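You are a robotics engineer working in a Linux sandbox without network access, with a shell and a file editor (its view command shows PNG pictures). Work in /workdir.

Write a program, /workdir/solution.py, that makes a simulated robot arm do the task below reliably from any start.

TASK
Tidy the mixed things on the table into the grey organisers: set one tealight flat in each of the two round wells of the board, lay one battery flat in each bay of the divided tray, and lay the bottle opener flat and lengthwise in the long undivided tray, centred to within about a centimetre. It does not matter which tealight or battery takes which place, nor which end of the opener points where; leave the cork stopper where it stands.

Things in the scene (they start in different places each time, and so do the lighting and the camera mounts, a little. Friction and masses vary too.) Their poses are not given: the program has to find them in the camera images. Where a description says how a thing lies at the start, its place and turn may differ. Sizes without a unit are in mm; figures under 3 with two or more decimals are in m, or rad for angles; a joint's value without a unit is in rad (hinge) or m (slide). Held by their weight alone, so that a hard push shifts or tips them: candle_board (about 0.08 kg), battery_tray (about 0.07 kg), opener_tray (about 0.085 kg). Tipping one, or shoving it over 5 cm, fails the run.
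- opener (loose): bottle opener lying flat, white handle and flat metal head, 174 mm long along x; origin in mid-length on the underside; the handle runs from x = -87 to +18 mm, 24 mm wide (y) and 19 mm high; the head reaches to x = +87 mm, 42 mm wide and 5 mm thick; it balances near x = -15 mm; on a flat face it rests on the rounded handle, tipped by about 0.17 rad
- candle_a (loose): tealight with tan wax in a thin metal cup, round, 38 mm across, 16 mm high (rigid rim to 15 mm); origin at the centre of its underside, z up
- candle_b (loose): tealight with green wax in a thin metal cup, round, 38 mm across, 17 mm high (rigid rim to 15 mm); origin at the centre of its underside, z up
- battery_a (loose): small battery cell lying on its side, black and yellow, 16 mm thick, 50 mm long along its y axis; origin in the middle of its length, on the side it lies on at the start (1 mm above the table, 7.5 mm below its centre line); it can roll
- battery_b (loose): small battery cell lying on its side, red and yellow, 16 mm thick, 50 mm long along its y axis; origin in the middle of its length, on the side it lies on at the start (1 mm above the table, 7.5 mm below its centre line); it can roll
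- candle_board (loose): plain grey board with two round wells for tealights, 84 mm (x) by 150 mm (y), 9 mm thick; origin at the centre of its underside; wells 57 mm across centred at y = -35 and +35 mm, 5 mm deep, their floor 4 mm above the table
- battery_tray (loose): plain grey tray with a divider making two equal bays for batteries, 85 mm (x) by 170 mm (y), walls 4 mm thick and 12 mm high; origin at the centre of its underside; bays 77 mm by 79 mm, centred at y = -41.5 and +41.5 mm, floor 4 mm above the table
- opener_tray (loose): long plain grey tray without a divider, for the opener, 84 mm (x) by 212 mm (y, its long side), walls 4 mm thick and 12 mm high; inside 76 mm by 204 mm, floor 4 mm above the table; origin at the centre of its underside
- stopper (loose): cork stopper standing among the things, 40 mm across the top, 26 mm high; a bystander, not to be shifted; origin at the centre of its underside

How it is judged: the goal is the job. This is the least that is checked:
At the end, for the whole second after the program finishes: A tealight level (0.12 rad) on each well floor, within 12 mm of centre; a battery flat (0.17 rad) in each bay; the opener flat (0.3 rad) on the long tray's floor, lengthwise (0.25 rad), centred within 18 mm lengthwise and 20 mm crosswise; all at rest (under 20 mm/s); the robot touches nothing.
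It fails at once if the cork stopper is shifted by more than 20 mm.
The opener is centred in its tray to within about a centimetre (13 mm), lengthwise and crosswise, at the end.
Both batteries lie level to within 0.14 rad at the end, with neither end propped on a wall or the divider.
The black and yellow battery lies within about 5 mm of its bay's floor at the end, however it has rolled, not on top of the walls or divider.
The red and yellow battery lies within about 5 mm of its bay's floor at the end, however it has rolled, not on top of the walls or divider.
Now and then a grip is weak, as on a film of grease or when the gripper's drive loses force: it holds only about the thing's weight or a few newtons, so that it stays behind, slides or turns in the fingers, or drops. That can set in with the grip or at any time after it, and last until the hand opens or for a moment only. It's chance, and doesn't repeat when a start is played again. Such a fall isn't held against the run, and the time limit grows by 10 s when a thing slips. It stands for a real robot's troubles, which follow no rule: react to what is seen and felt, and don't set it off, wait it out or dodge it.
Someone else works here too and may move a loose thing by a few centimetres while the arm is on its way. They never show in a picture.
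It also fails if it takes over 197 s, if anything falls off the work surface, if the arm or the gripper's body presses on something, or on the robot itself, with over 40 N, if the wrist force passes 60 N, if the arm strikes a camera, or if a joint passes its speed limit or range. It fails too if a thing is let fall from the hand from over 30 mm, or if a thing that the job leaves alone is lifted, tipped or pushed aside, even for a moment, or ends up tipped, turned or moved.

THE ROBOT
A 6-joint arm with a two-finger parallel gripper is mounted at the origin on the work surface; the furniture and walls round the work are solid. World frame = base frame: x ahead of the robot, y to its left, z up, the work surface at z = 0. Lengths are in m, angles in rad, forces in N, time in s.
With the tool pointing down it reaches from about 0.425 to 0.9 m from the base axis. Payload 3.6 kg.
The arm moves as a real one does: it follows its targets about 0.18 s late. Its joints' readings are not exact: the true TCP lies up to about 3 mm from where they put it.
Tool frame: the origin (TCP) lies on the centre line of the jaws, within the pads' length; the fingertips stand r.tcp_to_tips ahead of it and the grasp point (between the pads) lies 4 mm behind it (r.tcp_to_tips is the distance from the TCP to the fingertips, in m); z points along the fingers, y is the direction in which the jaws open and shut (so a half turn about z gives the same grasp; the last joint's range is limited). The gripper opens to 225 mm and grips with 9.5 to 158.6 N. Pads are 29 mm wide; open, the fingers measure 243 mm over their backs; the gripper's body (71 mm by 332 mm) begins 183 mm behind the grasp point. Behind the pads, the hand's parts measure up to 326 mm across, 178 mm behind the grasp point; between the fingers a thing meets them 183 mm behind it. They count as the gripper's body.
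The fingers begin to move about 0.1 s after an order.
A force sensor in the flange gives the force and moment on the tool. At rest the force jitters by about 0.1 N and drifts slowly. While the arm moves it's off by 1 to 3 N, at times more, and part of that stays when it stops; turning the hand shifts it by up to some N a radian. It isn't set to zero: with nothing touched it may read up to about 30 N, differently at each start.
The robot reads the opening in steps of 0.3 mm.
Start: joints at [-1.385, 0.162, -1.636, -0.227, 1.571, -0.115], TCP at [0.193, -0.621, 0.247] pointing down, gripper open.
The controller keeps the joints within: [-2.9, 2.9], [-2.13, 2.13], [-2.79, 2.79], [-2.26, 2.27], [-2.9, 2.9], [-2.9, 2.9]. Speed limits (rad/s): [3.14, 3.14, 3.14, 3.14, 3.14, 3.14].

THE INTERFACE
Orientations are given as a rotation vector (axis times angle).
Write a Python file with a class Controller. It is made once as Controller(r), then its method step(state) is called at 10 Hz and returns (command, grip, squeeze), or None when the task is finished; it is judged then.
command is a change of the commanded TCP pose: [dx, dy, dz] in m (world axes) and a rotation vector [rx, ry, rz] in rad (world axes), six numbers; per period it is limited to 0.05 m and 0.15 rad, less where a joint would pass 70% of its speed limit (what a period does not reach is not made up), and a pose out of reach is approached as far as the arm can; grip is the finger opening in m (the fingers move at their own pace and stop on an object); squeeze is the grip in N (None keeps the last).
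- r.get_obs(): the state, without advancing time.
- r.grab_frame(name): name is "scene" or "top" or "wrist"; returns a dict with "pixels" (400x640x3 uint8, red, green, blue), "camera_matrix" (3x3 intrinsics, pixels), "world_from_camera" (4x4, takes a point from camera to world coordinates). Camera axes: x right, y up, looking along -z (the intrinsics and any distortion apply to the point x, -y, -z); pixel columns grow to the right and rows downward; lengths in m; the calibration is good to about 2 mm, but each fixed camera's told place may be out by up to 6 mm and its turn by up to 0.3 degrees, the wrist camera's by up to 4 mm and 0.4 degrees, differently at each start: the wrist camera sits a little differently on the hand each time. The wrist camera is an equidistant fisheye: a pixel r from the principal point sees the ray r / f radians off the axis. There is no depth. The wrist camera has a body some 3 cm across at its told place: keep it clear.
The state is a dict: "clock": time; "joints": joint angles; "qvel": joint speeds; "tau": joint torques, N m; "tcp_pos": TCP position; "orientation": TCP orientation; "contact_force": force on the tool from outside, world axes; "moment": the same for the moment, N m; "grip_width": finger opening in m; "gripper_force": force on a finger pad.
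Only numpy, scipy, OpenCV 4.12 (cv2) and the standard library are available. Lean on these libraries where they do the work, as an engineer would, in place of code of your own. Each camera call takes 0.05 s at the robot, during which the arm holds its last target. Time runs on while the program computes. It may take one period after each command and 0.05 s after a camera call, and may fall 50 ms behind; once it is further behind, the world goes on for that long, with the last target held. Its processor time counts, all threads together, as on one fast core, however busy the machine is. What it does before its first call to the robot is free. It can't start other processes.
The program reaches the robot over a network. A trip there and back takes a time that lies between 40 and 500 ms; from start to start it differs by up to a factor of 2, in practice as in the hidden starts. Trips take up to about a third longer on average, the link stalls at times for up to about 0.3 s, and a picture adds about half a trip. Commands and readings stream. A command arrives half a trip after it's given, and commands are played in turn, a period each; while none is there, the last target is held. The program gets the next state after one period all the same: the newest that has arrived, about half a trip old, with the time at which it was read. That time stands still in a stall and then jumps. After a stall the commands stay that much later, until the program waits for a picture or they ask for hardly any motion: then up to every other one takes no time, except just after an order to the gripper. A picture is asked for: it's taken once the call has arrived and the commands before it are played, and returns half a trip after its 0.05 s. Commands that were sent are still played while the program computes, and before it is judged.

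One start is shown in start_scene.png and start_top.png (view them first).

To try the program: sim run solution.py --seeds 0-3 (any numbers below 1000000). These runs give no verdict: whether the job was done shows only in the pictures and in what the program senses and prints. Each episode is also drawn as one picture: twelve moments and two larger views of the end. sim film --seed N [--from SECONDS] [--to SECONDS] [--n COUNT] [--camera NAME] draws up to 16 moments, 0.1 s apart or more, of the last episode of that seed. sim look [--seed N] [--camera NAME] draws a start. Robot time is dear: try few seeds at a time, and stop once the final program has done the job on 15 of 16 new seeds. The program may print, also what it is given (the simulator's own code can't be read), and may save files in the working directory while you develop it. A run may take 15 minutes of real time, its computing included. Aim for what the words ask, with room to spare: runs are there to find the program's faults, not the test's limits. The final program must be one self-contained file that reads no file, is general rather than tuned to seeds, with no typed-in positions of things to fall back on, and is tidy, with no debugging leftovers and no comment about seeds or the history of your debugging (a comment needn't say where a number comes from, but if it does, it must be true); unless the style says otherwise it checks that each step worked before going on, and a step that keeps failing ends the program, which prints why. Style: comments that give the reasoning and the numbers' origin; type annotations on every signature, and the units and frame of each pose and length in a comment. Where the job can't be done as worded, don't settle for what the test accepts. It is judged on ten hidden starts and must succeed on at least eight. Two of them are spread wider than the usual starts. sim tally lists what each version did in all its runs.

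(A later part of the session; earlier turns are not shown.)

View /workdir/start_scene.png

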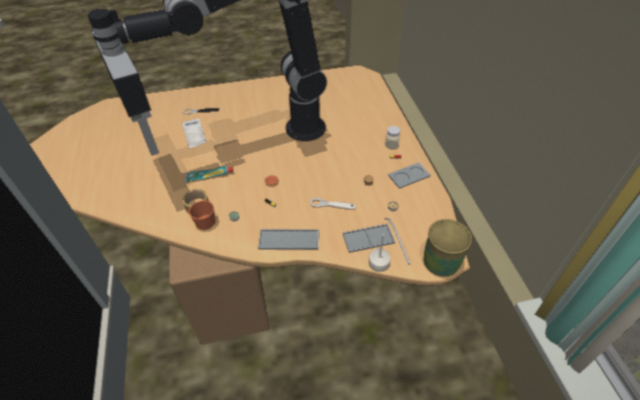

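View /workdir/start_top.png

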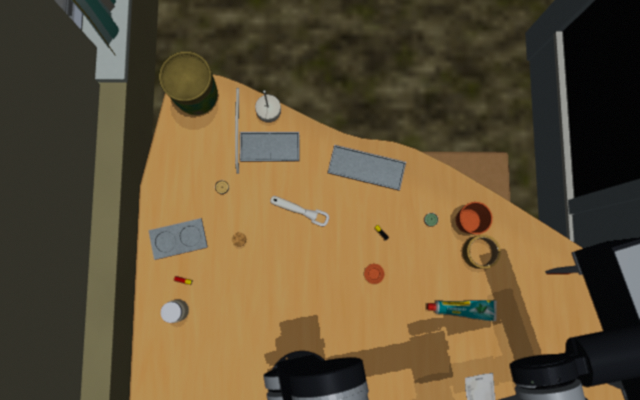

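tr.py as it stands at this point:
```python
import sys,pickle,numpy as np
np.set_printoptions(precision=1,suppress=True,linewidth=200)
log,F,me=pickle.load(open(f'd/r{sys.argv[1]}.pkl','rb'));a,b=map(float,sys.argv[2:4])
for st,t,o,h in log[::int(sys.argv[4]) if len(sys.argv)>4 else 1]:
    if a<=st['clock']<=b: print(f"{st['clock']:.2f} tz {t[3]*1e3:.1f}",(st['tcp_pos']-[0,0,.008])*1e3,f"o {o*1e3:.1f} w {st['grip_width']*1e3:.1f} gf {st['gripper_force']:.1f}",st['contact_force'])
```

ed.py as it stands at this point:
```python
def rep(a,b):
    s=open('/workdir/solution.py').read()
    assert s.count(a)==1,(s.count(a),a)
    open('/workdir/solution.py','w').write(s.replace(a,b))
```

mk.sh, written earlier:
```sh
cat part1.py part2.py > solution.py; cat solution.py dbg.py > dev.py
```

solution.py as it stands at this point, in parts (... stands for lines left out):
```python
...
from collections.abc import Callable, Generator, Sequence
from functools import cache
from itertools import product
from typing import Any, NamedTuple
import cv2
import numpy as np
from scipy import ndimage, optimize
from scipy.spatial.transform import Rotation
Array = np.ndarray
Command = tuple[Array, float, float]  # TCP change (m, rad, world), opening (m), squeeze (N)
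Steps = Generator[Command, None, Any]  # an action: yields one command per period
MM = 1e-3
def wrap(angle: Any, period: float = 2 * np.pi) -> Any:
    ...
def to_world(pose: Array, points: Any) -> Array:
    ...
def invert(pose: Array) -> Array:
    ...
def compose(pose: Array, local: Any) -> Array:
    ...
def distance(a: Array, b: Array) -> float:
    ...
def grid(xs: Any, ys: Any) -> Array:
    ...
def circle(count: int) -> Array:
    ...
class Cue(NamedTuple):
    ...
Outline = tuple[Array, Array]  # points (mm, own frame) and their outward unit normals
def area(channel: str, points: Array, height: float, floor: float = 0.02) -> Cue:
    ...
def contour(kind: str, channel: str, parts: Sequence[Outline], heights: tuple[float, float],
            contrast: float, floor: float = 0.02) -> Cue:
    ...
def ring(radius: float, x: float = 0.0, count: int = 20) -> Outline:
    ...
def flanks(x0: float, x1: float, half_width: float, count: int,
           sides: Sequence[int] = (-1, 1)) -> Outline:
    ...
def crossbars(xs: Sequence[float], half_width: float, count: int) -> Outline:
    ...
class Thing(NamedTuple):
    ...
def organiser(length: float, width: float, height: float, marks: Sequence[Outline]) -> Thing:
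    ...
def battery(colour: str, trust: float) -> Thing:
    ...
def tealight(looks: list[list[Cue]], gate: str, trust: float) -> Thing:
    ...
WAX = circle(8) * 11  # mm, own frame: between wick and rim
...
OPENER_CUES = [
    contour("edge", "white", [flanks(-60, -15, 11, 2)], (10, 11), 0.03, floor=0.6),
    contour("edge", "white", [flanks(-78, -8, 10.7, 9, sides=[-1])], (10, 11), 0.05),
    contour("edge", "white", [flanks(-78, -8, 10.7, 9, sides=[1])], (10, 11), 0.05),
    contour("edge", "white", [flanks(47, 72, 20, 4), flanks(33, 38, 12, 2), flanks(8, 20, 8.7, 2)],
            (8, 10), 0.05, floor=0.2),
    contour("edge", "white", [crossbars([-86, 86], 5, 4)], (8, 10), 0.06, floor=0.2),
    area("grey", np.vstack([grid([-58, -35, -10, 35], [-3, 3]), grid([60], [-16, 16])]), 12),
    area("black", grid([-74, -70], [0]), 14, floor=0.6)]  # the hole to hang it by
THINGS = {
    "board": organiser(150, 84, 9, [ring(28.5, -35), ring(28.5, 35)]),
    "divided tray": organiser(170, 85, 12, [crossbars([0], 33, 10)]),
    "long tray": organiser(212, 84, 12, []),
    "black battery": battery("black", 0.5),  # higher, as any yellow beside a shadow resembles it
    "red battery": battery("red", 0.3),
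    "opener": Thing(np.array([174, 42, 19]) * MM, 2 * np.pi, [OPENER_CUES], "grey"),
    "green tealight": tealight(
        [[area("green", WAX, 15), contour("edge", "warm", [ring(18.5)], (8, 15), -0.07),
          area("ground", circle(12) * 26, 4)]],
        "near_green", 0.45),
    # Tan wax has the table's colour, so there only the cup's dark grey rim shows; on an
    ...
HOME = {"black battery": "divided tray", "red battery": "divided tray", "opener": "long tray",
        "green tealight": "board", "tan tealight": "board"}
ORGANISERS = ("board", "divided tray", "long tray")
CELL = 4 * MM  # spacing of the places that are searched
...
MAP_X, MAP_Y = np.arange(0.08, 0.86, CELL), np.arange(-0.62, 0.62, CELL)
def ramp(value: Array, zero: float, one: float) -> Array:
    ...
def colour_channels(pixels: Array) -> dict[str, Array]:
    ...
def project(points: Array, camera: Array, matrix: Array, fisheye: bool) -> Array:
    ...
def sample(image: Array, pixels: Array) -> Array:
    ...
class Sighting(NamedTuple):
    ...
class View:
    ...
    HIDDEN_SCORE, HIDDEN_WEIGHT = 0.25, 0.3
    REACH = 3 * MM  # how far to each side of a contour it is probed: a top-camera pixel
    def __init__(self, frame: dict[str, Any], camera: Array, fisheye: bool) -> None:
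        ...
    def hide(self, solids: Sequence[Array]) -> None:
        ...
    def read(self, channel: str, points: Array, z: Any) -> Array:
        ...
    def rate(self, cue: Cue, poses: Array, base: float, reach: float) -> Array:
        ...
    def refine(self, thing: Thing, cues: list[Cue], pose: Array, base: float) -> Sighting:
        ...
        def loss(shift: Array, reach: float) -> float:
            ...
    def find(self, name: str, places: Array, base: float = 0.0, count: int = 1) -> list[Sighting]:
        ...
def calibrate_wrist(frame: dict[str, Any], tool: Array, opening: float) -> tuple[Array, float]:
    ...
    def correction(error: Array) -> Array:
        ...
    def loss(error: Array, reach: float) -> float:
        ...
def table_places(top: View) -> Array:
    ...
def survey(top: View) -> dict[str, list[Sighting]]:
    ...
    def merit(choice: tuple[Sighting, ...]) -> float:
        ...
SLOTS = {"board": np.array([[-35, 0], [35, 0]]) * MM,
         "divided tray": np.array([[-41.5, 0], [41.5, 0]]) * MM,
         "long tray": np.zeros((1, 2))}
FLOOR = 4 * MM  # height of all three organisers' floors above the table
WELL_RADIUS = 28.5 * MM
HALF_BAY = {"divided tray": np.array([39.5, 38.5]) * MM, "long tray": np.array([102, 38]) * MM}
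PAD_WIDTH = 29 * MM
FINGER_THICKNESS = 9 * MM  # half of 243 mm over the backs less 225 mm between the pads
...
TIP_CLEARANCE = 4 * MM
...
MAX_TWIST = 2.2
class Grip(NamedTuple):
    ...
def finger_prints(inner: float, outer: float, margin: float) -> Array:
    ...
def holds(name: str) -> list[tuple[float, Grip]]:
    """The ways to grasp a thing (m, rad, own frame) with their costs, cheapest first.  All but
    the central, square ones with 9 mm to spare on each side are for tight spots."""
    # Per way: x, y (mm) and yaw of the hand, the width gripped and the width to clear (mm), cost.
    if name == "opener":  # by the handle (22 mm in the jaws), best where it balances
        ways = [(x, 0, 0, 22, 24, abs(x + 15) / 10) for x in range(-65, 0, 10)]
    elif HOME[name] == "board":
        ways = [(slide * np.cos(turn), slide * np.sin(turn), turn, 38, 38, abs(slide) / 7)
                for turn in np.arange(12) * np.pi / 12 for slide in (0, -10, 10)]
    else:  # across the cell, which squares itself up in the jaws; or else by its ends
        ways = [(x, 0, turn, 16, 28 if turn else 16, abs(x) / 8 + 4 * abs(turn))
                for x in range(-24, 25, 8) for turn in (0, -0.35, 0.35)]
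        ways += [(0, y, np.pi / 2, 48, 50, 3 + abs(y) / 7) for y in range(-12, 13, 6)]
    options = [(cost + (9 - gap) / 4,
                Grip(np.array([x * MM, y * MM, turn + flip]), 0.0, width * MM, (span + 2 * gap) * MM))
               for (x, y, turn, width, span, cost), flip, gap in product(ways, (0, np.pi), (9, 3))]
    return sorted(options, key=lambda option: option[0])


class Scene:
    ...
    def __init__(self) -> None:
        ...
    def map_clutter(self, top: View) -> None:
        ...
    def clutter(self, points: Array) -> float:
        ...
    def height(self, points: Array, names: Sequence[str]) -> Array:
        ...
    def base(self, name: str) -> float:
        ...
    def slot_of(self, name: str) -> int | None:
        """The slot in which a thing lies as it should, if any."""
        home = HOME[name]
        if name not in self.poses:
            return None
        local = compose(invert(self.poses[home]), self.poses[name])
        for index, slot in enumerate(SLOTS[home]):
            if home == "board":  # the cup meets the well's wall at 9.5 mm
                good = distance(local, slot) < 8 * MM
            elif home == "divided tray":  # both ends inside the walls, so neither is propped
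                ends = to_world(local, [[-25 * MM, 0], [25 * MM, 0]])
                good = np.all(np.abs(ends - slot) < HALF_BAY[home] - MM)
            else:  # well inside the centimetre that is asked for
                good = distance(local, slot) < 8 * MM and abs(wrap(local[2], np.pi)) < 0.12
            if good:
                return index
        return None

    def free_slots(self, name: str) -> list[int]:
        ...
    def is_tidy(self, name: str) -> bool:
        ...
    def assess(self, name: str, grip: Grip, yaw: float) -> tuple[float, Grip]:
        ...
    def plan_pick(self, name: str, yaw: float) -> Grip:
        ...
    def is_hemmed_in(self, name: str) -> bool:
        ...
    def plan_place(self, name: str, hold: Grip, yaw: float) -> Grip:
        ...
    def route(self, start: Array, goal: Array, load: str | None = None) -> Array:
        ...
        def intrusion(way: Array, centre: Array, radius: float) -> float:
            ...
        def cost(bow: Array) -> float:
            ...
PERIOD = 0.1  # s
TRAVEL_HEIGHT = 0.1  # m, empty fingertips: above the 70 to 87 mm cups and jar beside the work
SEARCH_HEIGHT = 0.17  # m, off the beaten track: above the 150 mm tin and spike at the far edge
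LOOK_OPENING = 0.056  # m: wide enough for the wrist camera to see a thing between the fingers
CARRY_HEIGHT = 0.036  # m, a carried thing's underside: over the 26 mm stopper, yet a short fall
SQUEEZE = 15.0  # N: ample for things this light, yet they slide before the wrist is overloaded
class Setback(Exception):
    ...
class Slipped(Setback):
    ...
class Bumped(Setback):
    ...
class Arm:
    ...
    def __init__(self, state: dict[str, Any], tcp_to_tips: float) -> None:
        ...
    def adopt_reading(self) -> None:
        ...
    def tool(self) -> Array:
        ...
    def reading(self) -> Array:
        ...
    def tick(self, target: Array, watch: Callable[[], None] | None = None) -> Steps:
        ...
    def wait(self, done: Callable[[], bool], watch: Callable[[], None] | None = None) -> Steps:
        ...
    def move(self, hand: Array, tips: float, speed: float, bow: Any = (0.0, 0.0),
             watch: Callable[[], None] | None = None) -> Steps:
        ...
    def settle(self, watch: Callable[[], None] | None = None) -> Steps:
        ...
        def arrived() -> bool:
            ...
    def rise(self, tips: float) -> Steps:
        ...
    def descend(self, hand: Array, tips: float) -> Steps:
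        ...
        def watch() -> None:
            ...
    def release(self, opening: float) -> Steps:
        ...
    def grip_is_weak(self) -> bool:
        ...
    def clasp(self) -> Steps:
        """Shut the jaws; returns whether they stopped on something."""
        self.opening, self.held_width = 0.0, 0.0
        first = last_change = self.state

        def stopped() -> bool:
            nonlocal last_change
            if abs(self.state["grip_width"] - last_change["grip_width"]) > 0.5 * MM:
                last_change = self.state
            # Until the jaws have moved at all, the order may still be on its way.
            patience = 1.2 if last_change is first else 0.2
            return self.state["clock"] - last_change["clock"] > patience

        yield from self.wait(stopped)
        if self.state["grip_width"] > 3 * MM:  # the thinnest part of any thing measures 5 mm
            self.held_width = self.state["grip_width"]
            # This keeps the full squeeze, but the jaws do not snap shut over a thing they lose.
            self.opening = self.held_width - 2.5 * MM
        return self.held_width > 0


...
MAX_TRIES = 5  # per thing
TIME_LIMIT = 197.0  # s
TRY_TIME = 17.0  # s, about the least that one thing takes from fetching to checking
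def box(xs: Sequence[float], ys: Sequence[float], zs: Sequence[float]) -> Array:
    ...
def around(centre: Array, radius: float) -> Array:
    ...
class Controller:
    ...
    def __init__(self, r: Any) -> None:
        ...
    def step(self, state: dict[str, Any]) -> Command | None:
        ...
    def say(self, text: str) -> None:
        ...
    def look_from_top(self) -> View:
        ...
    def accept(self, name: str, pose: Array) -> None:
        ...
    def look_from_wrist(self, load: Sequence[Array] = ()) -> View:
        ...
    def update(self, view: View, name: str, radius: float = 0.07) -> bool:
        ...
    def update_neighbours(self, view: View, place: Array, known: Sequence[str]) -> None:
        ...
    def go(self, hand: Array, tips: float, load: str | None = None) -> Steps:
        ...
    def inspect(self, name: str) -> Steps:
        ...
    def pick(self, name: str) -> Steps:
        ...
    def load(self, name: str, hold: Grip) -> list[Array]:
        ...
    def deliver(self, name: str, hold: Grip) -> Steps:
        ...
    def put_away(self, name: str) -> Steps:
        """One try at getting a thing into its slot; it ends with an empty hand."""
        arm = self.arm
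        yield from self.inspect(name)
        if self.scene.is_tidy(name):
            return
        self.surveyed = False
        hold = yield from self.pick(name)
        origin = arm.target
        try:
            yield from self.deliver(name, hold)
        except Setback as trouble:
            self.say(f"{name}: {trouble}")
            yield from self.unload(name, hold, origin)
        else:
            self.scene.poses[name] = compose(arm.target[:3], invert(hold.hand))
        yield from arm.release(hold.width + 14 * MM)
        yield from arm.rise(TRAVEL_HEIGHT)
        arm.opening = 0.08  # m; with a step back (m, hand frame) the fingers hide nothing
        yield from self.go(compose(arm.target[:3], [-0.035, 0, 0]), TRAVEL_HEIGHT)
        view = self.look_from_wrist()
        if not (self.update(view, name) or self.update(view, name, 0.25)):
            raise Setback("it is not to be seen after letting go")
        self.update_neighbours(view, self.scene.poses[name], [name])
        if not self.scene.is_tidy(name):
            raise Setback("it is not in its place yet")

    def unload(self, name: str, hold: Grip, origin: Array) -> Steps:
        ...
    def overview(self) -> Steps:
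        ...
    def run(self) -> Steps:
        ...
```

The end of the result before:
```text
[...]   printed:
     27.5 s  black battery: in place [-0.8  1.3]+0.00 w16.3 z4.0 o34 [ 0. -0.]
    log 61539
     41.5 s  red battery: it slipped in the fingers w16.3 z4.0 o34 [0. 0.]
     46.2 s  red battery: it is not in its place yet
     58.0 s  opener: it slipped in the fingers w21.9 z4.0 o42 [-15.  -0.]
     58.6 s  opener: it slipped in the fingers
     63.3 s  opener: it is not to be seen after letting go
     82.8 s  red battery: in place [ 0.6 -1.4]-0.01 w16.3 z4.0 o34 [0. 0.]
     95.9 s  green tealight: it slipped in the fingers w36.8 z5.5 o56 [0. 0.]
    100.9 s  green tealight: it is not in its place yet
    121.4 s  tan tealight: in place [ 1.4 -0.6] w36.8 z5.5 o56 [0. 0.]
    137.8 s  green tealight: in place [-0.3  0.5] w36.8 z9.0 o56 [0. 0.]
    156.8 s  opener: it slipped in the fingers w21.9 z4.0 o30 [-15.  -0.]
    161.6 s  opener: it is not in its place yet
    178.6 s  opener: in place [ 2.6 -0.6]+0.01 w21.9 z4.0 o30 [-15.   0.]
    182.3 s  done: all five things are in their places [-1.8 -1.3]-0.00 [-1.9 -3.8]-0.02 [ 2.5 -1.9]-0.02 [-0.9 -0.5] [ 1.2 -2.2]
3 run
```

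```bash
cd /workdir; sed -i 's/r\[0\]-.06<=/r[0]-.8<=/' show.py; python3 show.py 74242@84.2 74242@132-134 74242@170 61539@63.3 61539@150 61539@161.6 63326@86.9 63326@146.5 32633@79.9 | cut -c1-400; python3 tr.py 63326 13.5 16.6 2;echo; python3 tr.py 63326 149.5 152 2; echo; python3 tr.py 61539 153 157 3
```

View /workdir/m.png

```text
83.5 opener 0.92 483.7,77.9,4.57 [1.   0.99 1.   0.97 0.99 0.98 1.  ]; long tray 0.67 536.6,33.1,1.46 [1.   0.77 0.88]; 
132.6 opener 0.78 483.7,78.4,4.58 [1.   0.99 0.99 0.92 0.86 1.   1.  ]; 
170.0 opener 0.79 483.6,78.6,4.58 [1.   0.99 0.99 0.94 0.86 1.   1.  ]; 
62.7 opener 0.04 461.6,126.2,1.36 [0.95 0.85 0.83 0.24 0.46 0.72 0.7 ]; opener 0.13 448.1,42.5,4.60 [0.97 0.86 0.97 0.4  0.85 0.77 0.6 ]; 
161.0 opener 0.95 448.4,74.7,1.49 [1.   0.99 0.99 0.99 0.99 1.   1.  ]; long tray 0.47 388.8,144.7,1.38 [0.83 0.76 0.74]; 
86.2 opener 0.82 632.2,17.6,1.65 [0.99 0.96 0.96 0.95 0.95 1.   1.  ]; long tray 0.76 631.5,18.4,1.75 [1.   0.89 0.85]; 
79.4 opener 0.50 545.7,164.2,4.02 [1.   0.98 0.97 0.66 0.84 0.88 1.  ]; divided tray 0.03 698.3,43.1,0.37 [0.27 0.23 0.24 0.77]; long tray 0.64 599.5,271.8,1.47 [0.93 0.85 0.81]; 
13.59 tz 8.1 [319.  332.1  29.8] o 34.0 w 34.1 gf 0.0 [-12.4  16.5   2.8]
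13.79 tz 4.0 [319.  332.   25.3] o 34.0 w 34.1 gf 0.0 [-12.   15.9   3.4]
13.97 tz 4.0 [318.9 332.   18. ] o 34.0 w 34.1 gf 0.0 [-12.3  16.2   1.8]
14.15 tz 4.0 [318.8 332.   10.1] o 34.0 w 34.1 gf 0.0 [-12.2  16.7   3.2]
14.38 tz 4.0 [318.8 332.    5.2] o 34.0 w 34.1 gf 0.0 [-12.4  16.4   2.5]
14.59 tz 4.0 [319.  332.1   4.6] o 0.0 w 34.1 gf 0.0 [-12.1  16.7   2.8]
14.59 tz 4.0 [319.  332.1   4.6] o 0.0 w 34.1 gf 0.0 [-12.1  16.7   2.8]
14.97 tz 4.0 [318.9 332.    4.6] o 0.0 w 33.5 gf 0.0 [-12.6  16.6   3. ]
15.17 tz 4.0 [318.9 332.    4.5] o 0.0 w 16.3 gf 15.0 [-12.2  16.4   2.9]
15.39 tz 4.0 [318.9 332.    4.5] o 0.0 w 16.6 gf 1.7 [-12.2  16.6   2.8]
15.60 tz 4.0 [318.9 332.    4.5] o 34.0 w 16.6 gf 1.4 [-12.3  16.6   2.7]
15.80 tz 4.0 [318.9 332.    4.5] o 34.0 w 16.6 gf 1.4 [-12.1  16.5   2.9]
15.98 tz 4.0 [318.9 332.    4.5] o 34.0 w 22.2 gf 0.0 [-11.8  16.4   2.5]
16.12 tz 4.0 [318.9 332.    4.5] o 34.0 w 33.0 gf 0.0 [-12.2  16.5   3. ]
16.39 tz 4.0 [318.9 332.    4.5] o 0.0 w 34.1 gf 0.0 [-12.3  16.4   2.7]
16.60 tz 4.0 [318.9 332.    4.5] o 34.0 w 34.1 gf 0.0 [-12.1  16.6   2.8]

149.59 tz 4.0 [356.8 314.3   4.5] o 0.0 w 21.6 gf 0.0 [-12.5  17.    2.5]
149.72 tz 4.0 [356.8 314.3   4.5] o 0.0 w 16.3 gf 15.0 [-12.2  16.8   2.6]
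150.03 tz 4.0 [356.8 314.3   4.5] o 0.0 w 16.3 gf 15.0 [-12.1  16.6   2.7]
150.18 tz 13.2 [356.8 314.3   4.5] o 13.8 w 16.3 gf 15.0 [-12.   16.6   2.7]
150.33 tz 27.3 [356.8 314.3   4.5] o 13.8 w 16.3 gf 15.0 [-12.1  16.7   2.6]
150.62 tz 30.0 [356.8 314.3   4.5] o 13.8 w 16.3 gf 15.0 [-12.   16.7   2.7]
150.79 tz 30.0 [352.6 311.7   7.9] o 13.8 w 16.3 gf 10.7 [-13.1  15.7  -0.1]
150.97 tz 30.0 [354.5 312.9  21.3] o 13.8 w 16.6 gf 3.5 [-12.9  16.6   0.9]
151.22 tz 30.0 [356.2 313.9  29.3] o 13.8 w 16.6 gf 3.5 [-12.6  16.8   1.9]
151.38 tz 30.0 [356.5 314.1  30.1] o 13.8 w 16.6 gf 3.5 [-12.2  16.6   1.4]
151.62 tz 30.0 [356.7 314.3  30.4] o 13.8 w 13.9 gf 0.0 [-12.1  16.7   1.5]
151.82 tz 30.0 [357.5 314.8  31. ] o 0.0 w 13.9 gf 0.0 [-12.6  16.1   1.4]

153.85 tz 25.9 [451.8  58.4  30.5] o 30.0 w 29.9 gf 0.0 [-7.8 -5.9 -9.5]
154.15 tz 12.2 [452.   58.4  30.4] o 30.0 w 29.9 gf 0.0 [-7.6 -5.6 -9.7]
154.43 tz 4.0 [451.9  58.7  25.1] o 30.0 w 29.9 gf 0.0 [-7.7 -6.1 -8.8]
154.76 tz 4.0 [452.2  59.4  11.1] o 30.0 w 29.9 gf 0.0 [-6.9 -6.2 -9.8]
155.03 tz 4.0 [452.3  59.7   5. ] o 30.0 w 29.9 gf 0.0 [ -7.6  -5.7 -10. ]
155.37 tz 4.0 [452.4  59.7   4.5] o 0.0 w 29.9 gf 0.0 [-7.6 -6.  -9.5]
155.67 tz 4.0 [452.4  59.7   4.5] o 0.0 w 21.9 gf 14.8 [ -8.   -5.9 -10.1]
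155.87 tz 4.0 [452.3  59.7   4.5] o 0.0 w 21.9 gf 14.7 [ -7.7  -5.8 -10.1]
156.27 tz 20.8 [452.4  59.7   4.5] o 19.4 w 21.9 gf 14.7 [ -7.7  -5.9 -10.1]
156.53 tz 30.0 [452.3  59.7   4.5] o 19.4 w 21.9 gf 14.7 [ -6.   -5.8 -11.3]
156.78 tz 30.0 [448.4  59.8  14.2] o 19.4 w 19.7 gf 0.0 [-7.6 -5.6 -9.5]
```

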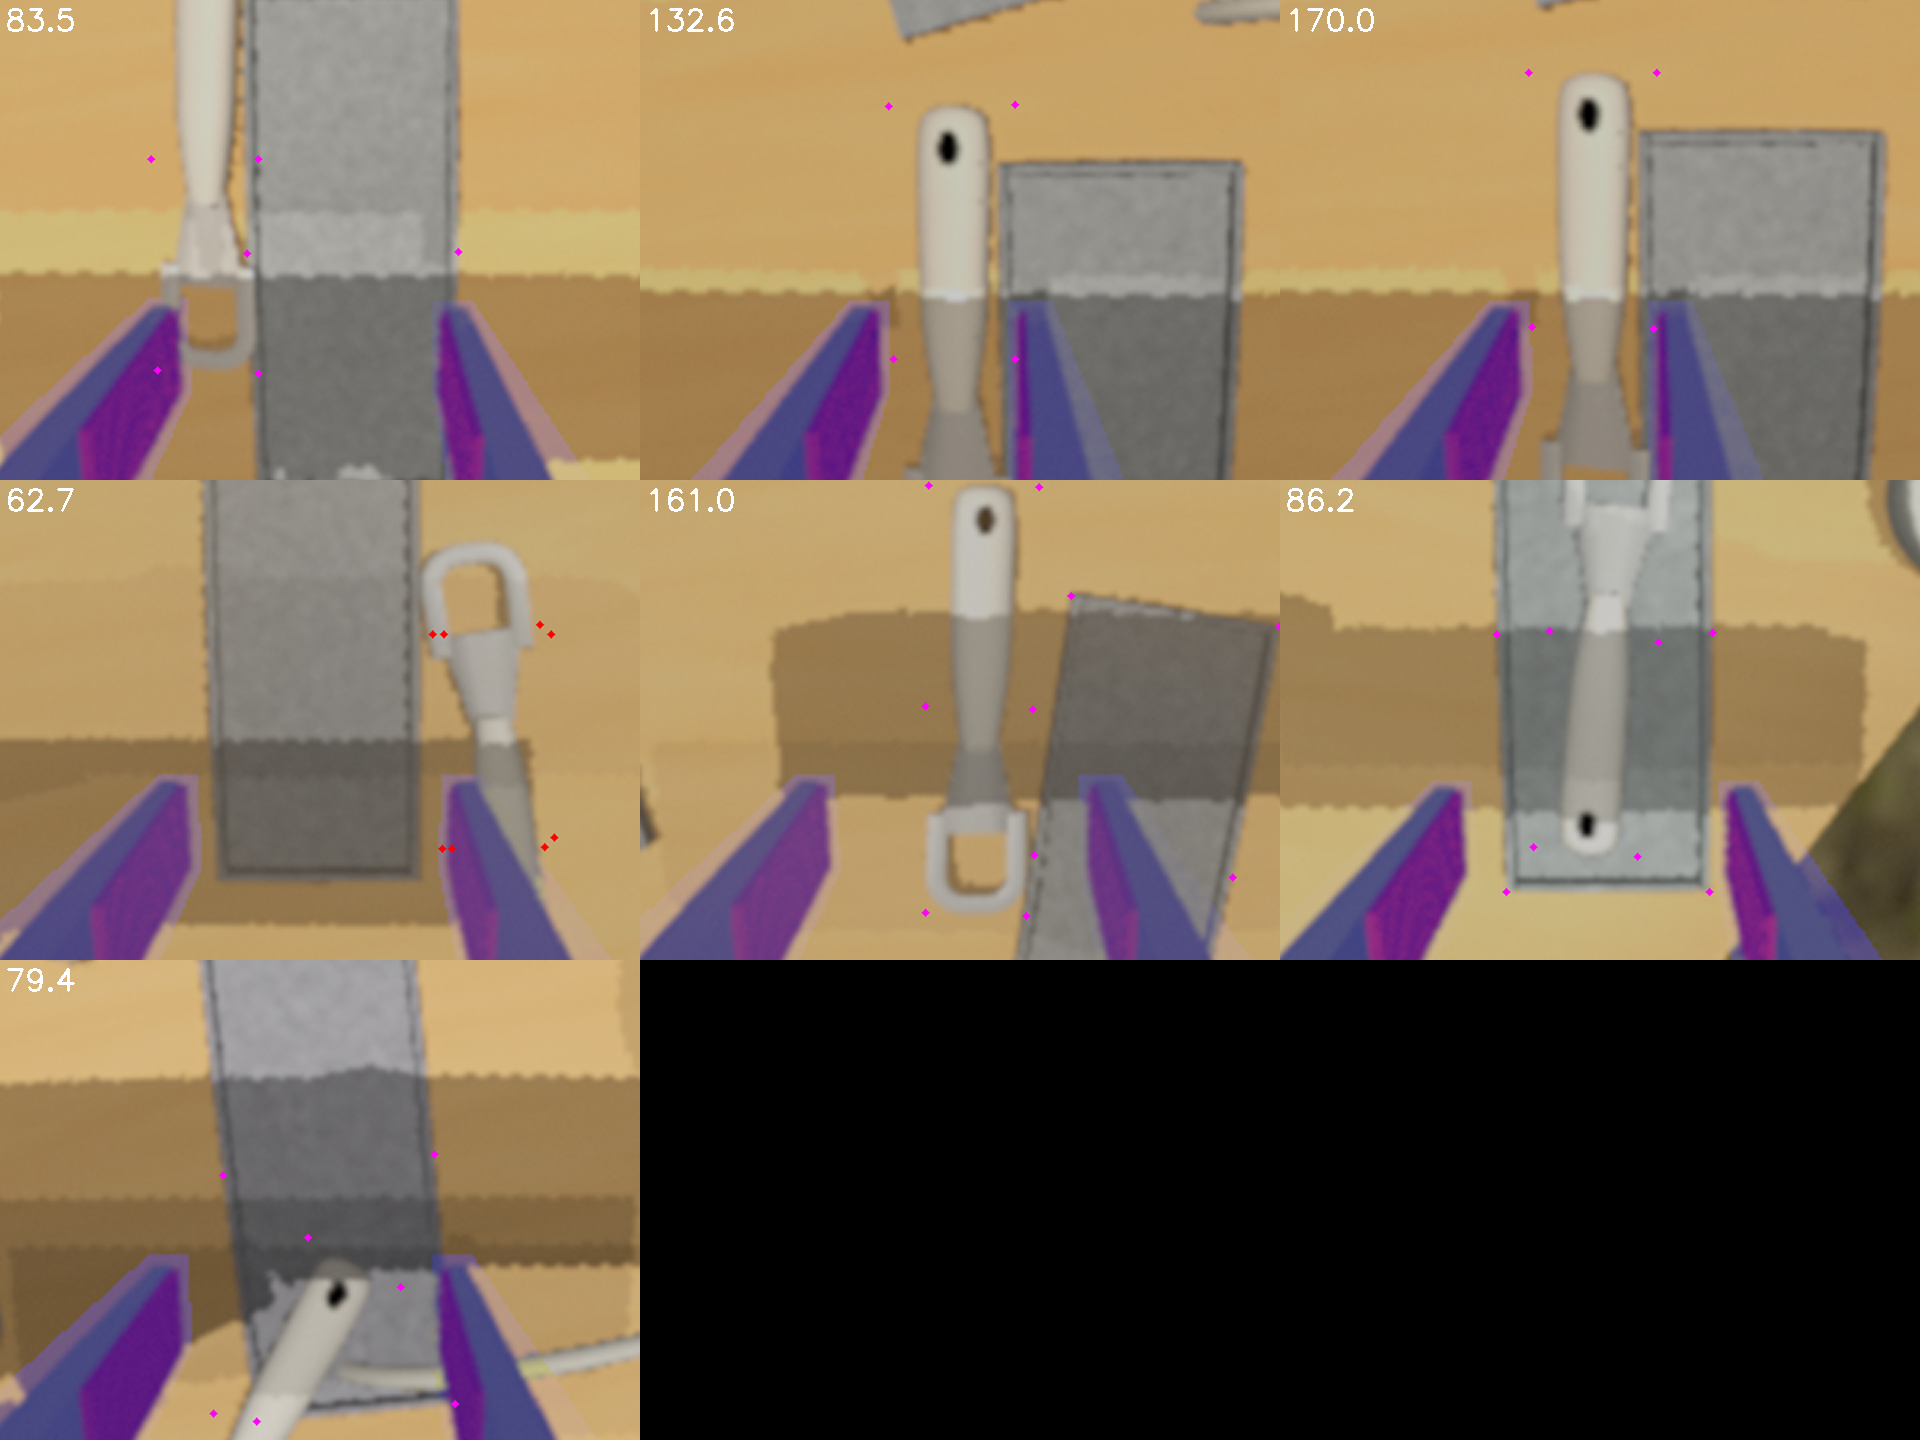

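```bash
cd /workdir; python3 - <<'E'
from ed import rep
def between(a,b):
    s=open('solution.py').read();i=s.index(a);return s[i:s.index(b,i)]
rep(between("        first = last_change","        yield from self.wait(stopped)"),'''        last_change = self.state

        def stopped() -> bool:
            nonlocal last_change
            state = self.state
            if abs(state["grip_width"] - last_change["grip_width"]) > 0.5 * MM:
                last_change = state
            # Jaws that stand still without any force have not had the order yet.
            pressing = state["gripper_force"] > 0 and state["clock"] - last_change["clock"] > 0.2
            return pressing or state["grip_width"] < 3 * MM

''')
rep('''for x in range(-65, 0, 10)]
''','''for x in range(-65, 0, 10)]
        ways += [(0, y, np.pi / 2, 173, 174, 4 + abs(y) / 7) for y in (-6, -3, 0, 3, 6)]
''')
rep("# by the handle (22 mm in the jaws), best where it balances","# by the handle (22 mm in the jaws) where it balances; else by its ends")
rep("self.go(compose(arm.target[:3], [-0.035, 0, 0]), TRAVEL_HEIGHT)","self.go(compose(above, [-0.035, 0, 0]), TRAVEL_HEIGHT)")
rep('''the fingers hide nothing
''','''the fingers hide nothing
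        above = np.r_[self.scene.poses[name][:2], arm.target[2]]
''')
rep("np.pi)) < 0.12","np.pi)) < 0.15")
E
sh mk.sh; cat dev.py inj.py > devi.py
cat dev.py - > deve.py <<'E'
_h=holds
def holds(n): return [o for o in _h(n) if n!='opener' or o[1].width>.1]
HOME={'opener':'long tray',**HOME}
_E=Controller
class Controller(_E):
    def say(s,t):
        super().say(t); s.end=t=='opener: in place'
    def step(s,st): return None if getattr(s,'end',0) else super().step(st)
E
sim run deve.py --seeds 10,11 | grep -v drawn; sim run devi.py --seeds 8,12 | grep -v drawn; sed -n '/^# -* the task/,$p' solution.py
```

```text
seed 10: ran (24.92 s, 4.53 s of it while the program computed)
  peaks (forces smoothed over 0.04 s; joint_speed as a share of its limit): {'wrist_N': 3.44, 'joint_speed': 0.27}
  printed:
     23.1 s  opener: in place [ 0.6 -1.4]+0.07 w172.0 z4.0 o192 [ 0. -0.]
    log 11644
seed 11: ran (162.01 s, 8.28 s of it while the program computed)
  peaks (forces smoothed over 0.04 s; joint_speed as a share of its limit): {'wrist_N': 18.14, 'joint_speed': 0.29}
  printed:
     25.5 s  opener: it is not in its place yet w172.0 z4.0 o192 [-0. -0.]
    log 94706
     47.4 s  black battery: in place [ 0.8 -0.3]+0.00 w16.3 z4.0 o34 [0. 0.]
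     68.5 s  red battery: in place [ 0.1 -0.3]-0.01 w16.3 z4.0 o34 [-0.  0.]
     90.6 s  green tealight: in place [0.9 0.5] w36.8 z5.5 o56 [0. 0.]
    115.2 s  tan tealight: in place [0. 1.] w36.8 z5.5 o56 [0. 0.]
    126.8 s  opener: the jaws did not shut on it squarely
    139.6 s  opener: the jaws did not shut on it squarely
    159.9 s  opener: in place [ 0.6 -0.6]+0.02 w171.7 z8.0 o192 [ 0. -0.]
2 run
seed 8: ran (166.34 s, 11.02 s of it while the program computed)
  peaks (forces smoothed over 0.04 s; joint_speed as a share of its limit): {'wrist_N': 3.85, 'joint_speed': 0.47}; upsets: ['candle_a was moved 16 mm at 23.0 s']
  printed:
     23.1 s  black battery: it slipped in the fingers w16.6 z4.0 o34 [0. 0.]
    log 74242
     27.3 s  black battery: it is not in its place yet
     43.4 s  black battery: in place [0.2 1.8]+0.00 w16.1 z4.0 o34 [24. -0.]
     66.2 s  red battery: in place [ 0.4 -0.6]+0.01 w16.3 z4.0 o34 [ 0. -0.]
     78.2 s  opener: it slipped in the fingers w21.9 z4.0 o42 [-15.  -0.]
     82.4 s  opener: it is not in its place yet
    100.3 s  opener: in place [-1.6 -1.4]-0.06 w172.0 z4.0 o192 [-0. -0.]
    121.2 s  green tealight: in place [0.4 0.5] w36.8 z5.5 o56 [0. 0.]
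    136.3 s  tan tealight: it slipped in the fingers w37.1 z5.5 o56 [0. 0.]
    141.1 s  tan tealight: it is not in its place yet
    157.8 s  tan tealight: in place [ 0.3 -0. ] w37.1 z5.5 o56 [-9.7 -2.6]
    161.7 s  done: all five things are in their places [-0.7  0.1]+0.02 [-4.3 -2. ]-0.01 [-0.3 -2.3]-0.06 [0.  0.2] [0.  0.2]
seed 12: ran (167.71 s, 14.63 s of it while the program computed)
  peaks (forces smoothed over 0.04 s; joint_speed as a share of its limit): {'wrist_N': 10.41, 'joint_speed': 0.46}
  printed:
     20.1 s  black battery: it slipped in the fingers w16.3 z4.0 o34 [0. 0.]
    log 31424
     24.8 s  black battery: it is not in its place yet
     42.8 s  black battery: in place [ 0.5 -0.6]-0.00 w16.3 z4.0 o34 [0. 0.]
     63.3 s  red battery: in place [ 0.6 -0.2]+0.02 w16.3 z4.0 o34 [-0. -0.]
     75.8 s  opener: it slipped in the fingers w21.9 z4.0 o42 [-15.  -0.]
     80.3 s  opener: it is not in its place yet
     92.4 s  opener: the jaws did not shut on it squarely
    108.5 s  green tealight: it slipped in the fingers w36.8 z5.5 o56 [0. 0.]
    113.6 s  green tealight: it is not in its place yet
    130.7 s  green tealight: in place [0.2 0.4] w36.8 z5.5 o56 [0. 0.]
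    149.6 s  tan tealight: in place [0.5 0.4] w37.1 z5.5 o56 [0. 0.]
    162.0 s  opener: it is not where it was expected
    162.0 s  done: all five things are in their places [ 0.  -3.3]-0.02 [ 2.4 -1.9]+0.05 [ 0.4 -2.2]+0.13 [-1.  -0.2] [0.7 0.2]
2 run
# ---------------------------------------------------------------- the task

MAX_TRIES = 5  # per thing
TIME_LIMIT = 197.0  # s
TRY_TIME = 17.0  # s, about the least that one thing takes from fetching to checking


def box(xs: Sequence[float], ys: Sequence[float], zs: Sequence[float]) -> Array:
    """All points (n, 3) with the given coordinates."""
    return np.array(list(product(xs, ys, zs)))


def around(centre: Array, radius: float) -> Array:
    """Places to search (n, 2) within `radius` of `centre`; m, world."""
    steps = np.arange(-radius, radius, CELL)
    offsets = grid(steps, steps)
    return centre[:2] + offsets[np.hypot(*offsets.T) < radius]


class Controller:
    """Runs the job as a generator that gives one command per period."""

    def __init__(self, r: Any) -> None:
        self.robot = r
        self.arm = Arm(r.get_obs(), r.tcp_to_tips)
        # The arm hides nothing from the top camera at its start; drawn in to 0.5 m from the
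        # base on that bearing it also passes the cabinet widely (x, y, yaw, tips; m, rad, world).
        self.parking = self.arm.reading()
        self.parking[:2] *= 0.5 / np.linalg.norm(self.parking[:2])
        self.mount_error = np.eye(4)  # true wrist camera in the told one's frame; m
        self.leads: dict[str, list[Sighting]] = {}  # other places where a thing might be
        self.just_seen: set[str] = set()  # the things measured in the latest picture
        self.surveyed = False  # whether nothing was handled since the last look from the top
        self.scene = Scene()
        self.job = self.run()

    def step(self, state: dict[str, Any]) -> Command | None:
        """The next command, or None when the job is over."""
        self.arm.state = state
        return next(self.job, None)

    def say(self, text: str) -> None:
        """Report progress."""
        print(f"{self.arm.state['clock']:5.1f} s  {text}")

    # ------------------------------------------------------------ looking

    def look_from_top(self) -> View:
        """Find everything afresh; the arm must be out of the way."""
        frame = self.robot.grab_frame("top")
        view = View(frame, frame["world_from_camera"], fisheye=False)
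        before, self.scene.poses = self.scene.poses, {}
        self.leads, self.surveyed = survey(view), True
        for name, sightings in self.leads.items():
            if name in before:  # a fit where the thing was last seen counts double
                sightings.sort(key=lambda lead: -lead.score
                               * (2 if distance(lead.pose, before[name]) < 0.025 else 1))
            while sightings and name not in self.scene.poses:
                self.accept(name, sightings.pop(0).pose)
        return view

    def accept(self, name: str, pose: Array) -> None:
        """Believe that a thing is at `pose` (m, rad, world), as the latest picture shows."""
        poses = self.scene.poses
        if name == "stopper" and any(distance(pose, poses[other]) < 0.025
                                     for other in poses if HOME.get(other) == "board"):
            return  # a tealight taken for cork
        for other in poses.keys() - self.just_seen:  # an organiser takes its contents along
            if HOME.get(other) == name and self.scene.slot_of(other) is not None:
                poses[other] = compose(pose, compose(invert(poses[name]), poses[other]))
        poses[name] = pose
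        self.just_seen.add(name)

    def look_from_wrist(self, load: Sequence[Array] = ()) -> View:
        """A picture from the resting hand, with the hand and its `load` (corner points of
        convex solids; m, world) blanked out."""
        frame = self.robot.grab_frame("wrist")
        view = View(frame, frame["world_from_camera"] @ self.mount_error, fisheye=True)
        self.arm.state = self.robot.get_obs()
        self.just_seen.clear()
        # The hand as pictured (m, tool frame): fingers that thicken upward, and the body in
        # short pieces because the fisheye bends its edge.
        y = self.arm.state["grip_width"] / 2
        finger = np.vstack([box([-0.015, 0.015], [y - 0.002, y + 0.01], [0.008]),
                            box([-0.017, 0.017], [y - 0.002, y + 0.021], [-0.18])])
        body = [box([-0.035, 0.035], [edge, edge + 0.04], [-0.18, -0.26])
                for edge in np.arange(-0.18, 0.18, 0.04)]
        tool = self.arm.tool()
        view.hide([*load, *(part @ tool[:3, :3].T + tool[:3, 3]
                            for part in [finger, finger * [1, -1, 1], *body])])
        return view

    def update(self, view: View, name: str, radius: float = 0.07) -> bool:
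        """Measure a thing anew within `radius` (m) of where it was; returns whether it is there.
        The default covers the top camera's error and a shift of a few centimetres."""
        base = 0.0 if name in ORGANISERS else self.scene.base(name)
        found = view.find(name, around(self.scene.poses[name], radius), base)
        # A wide search meets more look-alikes, so it has to be surer.
        if not found or found[0].score < THINGS[name].trust + (0.15 if radius > 0.1 else 0.0):
            return False
        self.accept(name, found[0].pose)
        return True

    def update_neighbours(self, view: View, place: Array, known: Sequence[str]) -> None:
        """Measure what may be within the fingers' reach of `place` (m, world), bar `known`."""
        for name, pose in list(self.scene.poses.items()):
            if name not in known and distance(pose, place) < THINGS[name].size[0] / 2 + 0.09:
                self.update(view, name)

    # ------------------------------------------------------------ handling

    def go(self, hand: Array, tips: float, load: str | None = None) -> Steps:
        """Travel to the pose `hand` and fingertip height `tips` (m, rad, world) and stop there;
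        `load` names the thing in the hand."""
        # m/s: a thing goes slowly, lest it roll far if it drops; more so if the grip feels weak.
        speed = 0.45 if not load else 0.12 if self.arm.grip_is_weak() else 0.2
        yield from self.arm.rise(tips)
        bow = self.scene.route(self.arm.target, hand, load)
        if self.arm.target[3] > tips and distance(self.arm.target, hand) > 5 * MM:
            yield from self.arm.move(hand, min(self.arm.target[3], SEARCH_HEIGHT), speed, bow)
            bow = np.zeros(2)  # over first, then straight down
        yield from self.arm.move(hand, tips, speed, bow)
        yield from self.arm.settle()

    def inspect(self, name: str) -> Steps:
        """Find a thing and its neighbours with the wrist camera, trying each lead in turn."""
        self.arm.opening = LOOK_OPENING
        first = [self.scene.poses[name]] if name in self.scene.poses else []
        for pose in first + [lead.pose for lead in self.leads.pop(name, [])[:2]]:
            self.scene.poses[name] = pose
            hand = self.scene.plan_pick(name, self.arm.target[2]).hand
            # From where it will be grasped; if something hides it there, from aside (m, hand frame).
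            for aside in (0.0, -0.08):
                trusted = first and pose is first[0] and not aside
                yield from self.go(compose(hand, [0, aside, 0]),
                                   TRAVEL_HEIGHT if trusted else SEARCH_HEIGHT)
                view = self.look_from_wrist()
                if self.update(view, name) or self.update(view, name, 0.22):
                    self.update_neighbours(view, self.scene.poses[name], [name])
                    return
        yield from self.overview()
        raise Setback("it is not where it was expected")

    def pick(self, name: str) -> Steps:
        """Grasp a thing; returns the grip, in the thing's own frame."""
        arm, scene = self.arm, self.scene
        for _ in range(4):  # until a last look, from just above, agrees with the plan
            grip = scene.plan_pick(name, arm.target[2])
            local = compose(invert(scene.poses[name]), grip.hand)
            arm.opening = grip.opening
            if distance(arm.target, grip.hand) > 5 * MM or abs(arm.target[2] - grip.hand[2]) > 0.1:
                yield from self.go(grip.hand, TRAVEL_HEIGHT)  # line up above the clutter first
            yield from self.go(grip.hand, CARRY_HEIGHT + grip.tips)
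            yield from arm.release(grip.opening)
            view = self.look_from_wrist()
            if not self.update(view, name):
                raise Setback("it is not under the hand")
            hand = compose(scene.poses[name], local)
            turn = wrap(hand[2] - grip.hand[2])
            if distance(hand, grip.hand) < 3 * MM and abs(turn) < 0.1:
                break
            self.update_neighbours(view, hand, [name])
        else:
            raise Setback("it does not lie still")
        yield from arm.descend(np.r_[hand[:2], grip.hand[2] + turn], grip.tips)
        if (yield from arm.clasp()) and arm.grip_is_weak():  # take hold anew before lifting
            yield from arm.release(grip.opening)
            yield from arm.clasp()
        if abs(arm.held_width - grip.width) > 5 * MM:
            scene.misses.append(hand)
            yield from arm.release(grip.opening)
            raise Setback("the jaws did not shut on it squarely")
        return Grip(local, grip.tips - scene.base(name), arm.held_width, grip.opening)

    def load(self, name: str, hold: Grip) -> list[Array]:
        """Corner points (m, world) of convex solids that cover the thing in the hand."""
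        size = THINGS[name].size
        if name == "opener":  # handle and head with 2 mm to spare; m, own frame
            outlines = [grid([-0.089, 0.04], [-0.014, 0.014]), grid([0.04, 0.089], [-0.023, 0.023])]
        else:
            shape = grid([-1, 1], [-1, 1]) if THINGS[name].period else circle(12)
            outlines = [shape * (size[:2] / 2 + 2 * MM)]
        pose = compose(self.arm.target[:3], invert(hold.hand))
        base = self.arm.target[3] - hold.tips
        return [np.array([[*point, z] for point in to_world(pose, outline)
                          for z in (base, base + size[2])]) for outline in outlines]

    def deliver(self, name: str, hold: Grip) -> Steps:
        """Carry the held thing to its organiser and lower it into a free slot."""
        arm, scene, home = self.arm, self.scene, HOME[name]
        height = CARRY_HEIGHT + hold.tips
        yield from arm.rise(height)
        yield from arm.settle()  # a thing that stays behind is noticed before the hand leaves
        grip = scene.plan_place(name, hold, arm.target[2])
        # Stand back to the organiser's rim so that the hand hides little of it; not with the
        # opener, whose end would then stick out among the clutter.
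        middle = to_world(invert(grip.hand), scene.poses[home][:2])  # m, hand frame
        stand = compose(grip.hand, [0.0 if name == "opener" else middle[0] - 0.045, 0, 0])
        for tips in (height, TRAVEL_HEIGHT):
            yield from self.go(stand, tips, name)
            view = self.look_from_wrist(self.load(name, hold))
            if self.update(view, home):
                break
        else:
            raise Setback(f"the {home} is not where it was expected")
        self.update_neighbours(view, grip.hand, [name, home])
        grip = scene.plan_place(name, hold, arm.target[2])
        yield from self.go(grip.hand, height, name)
        yield from arm.descend(grip.hand, grip.tips)

    def put_away(self, name: str) -> Steps:
        """One try at getting a thing into its slot; it ends with an empty hand."""
        arm = self.arm
        yield from self.inspect(name)
        if self.scene.is_tidy(name):
            return
        self.surveyed = False
        hold = yield from self.pick(name)
        origin = arm.target
        try:
            yield from self.deliver(name, hold)
        except Setback as trouble:
            self.say(f"{name}: {trouble}")
            yield from self.unload(name, hold, origin)
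        else:
            self.scene.poses[name] = compose(arm.target[:3], invert(hold.hand))
        yield from arm.release(hold.width + 14 * MM)
        yield from arm.rise(TRAVEL_HEIGHT)
        arm.opening = 0.08  # m; with a step back (m, hand frame) the fingers hide nothing
        above = np.r_[self.scene.poses[name][:2], arm.target[2]]
        yield from self.go(compose(above, [-0.035, 0, 0]), TRAVEL_HEIGHT)
        view = self.look_from_wrist()
        if not (self.update(view, name) or self.update(view, name, 0.25)):
            raise Setback("it is not to be seen after letting go")
        self.update_neighbours(view, self.scene.poses[name], [name])
        if not self.scene.is_tidy(name):
            raise Setback("it is not in its place yet")

    def unload(self, name: str, hold: Grip, origin: Array) -> Steps:
        """After trouble on the way, make it safe to open the jaws, and note where the thing is.
        `origin` is the arm's target at the grasp (x, y, yaw, tips; m, rad, world)."""
        arm = self.arm
        while True:
            here = arm.reading()
            self.scene.poses[name] = compose(here[:3], invert(hold.hand))
            if max(here[3], arm.target[3]) < 0.025 or not (yield from arm.clasp()):
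                return  # low enough to let go, or the thing is gone already
            try:  # still held, but perhaps askew: put it back, to be grasped afresh
                yield from self.go(origin[:3], CARRY_HEIGHT + hold.tips, name)
                yield from arm.descend(origin[:3], origin[3] + 4 * MM)
            except (Slipped, Bumped) as trouble:
                self.say(f"{name}: {trouble}")

    def overview(self) -> Steps:
        """Clear the top camera's view and find everything afresh."""
        yield from self.arm.rise(TRAVEL_HEIGHT)
        yield from self.arm.move(self.parking[:3], self.parking[3], 0.45,
                                 self.scene.route(self.arm.target, self.parking))
        yield from self.arm.settle()
        self.look_from_top()

    def run(self) -> Steps:
        """The whole job: tidy each thing, then confirm from above that all are still tidy."""
        self.scene.map_clutter(self.look_from_top())
        error, score = calibrate_wrist(self.robot.grab_frame("wrist"), self.arm.tool(),
                                       self.arm.opening)
        if score > 0.3:  # otherwise the told mount, good to about 5 mm, has to do
            self.mount_error = error
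        tries = dict.fromkeys(HOME, 0)
        while True:
            if any(name not in self.scene.poses for name in ORGANISERS):
                return self.say("giving up: an organiser cannot be found")
            untidy = [name for name in HOME if not self.scene.is_tidy(name)]
            late = self.arm.state["clock"] > TIME_LIMIT - TRY_TIME
            if not untidy and (self.surveyed or late):
                return self.say("done: all five things are in their places")
            if late:
                return self.say(f"giving up: no time is left for {', '.join(untidy)}")
            if not untidy:
                yield from self.overview()
                continue
            # Batteries go first, to have time to stop rolling; but a thing that keeps failing, or
            # is hemmed in, waits for the others to be cleared away.
            untidy.sort(key=lambda name: tries[name] // 2)
            name = next((name for name in untidy if not self.scene.is_hemmed_in(name)), untidy[0])
            if tries[name] == MAX_TRIES:
                return self.say(f"giving up: {MAX_TRIES} tries at the {name} have failed")
            tries[name] += 1
            try:
                yield from self.put_away(name)
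                self.say(f"{name}: in place")
            except Setback as trouble:
                self.say(f"{name}: {trouble}")
```

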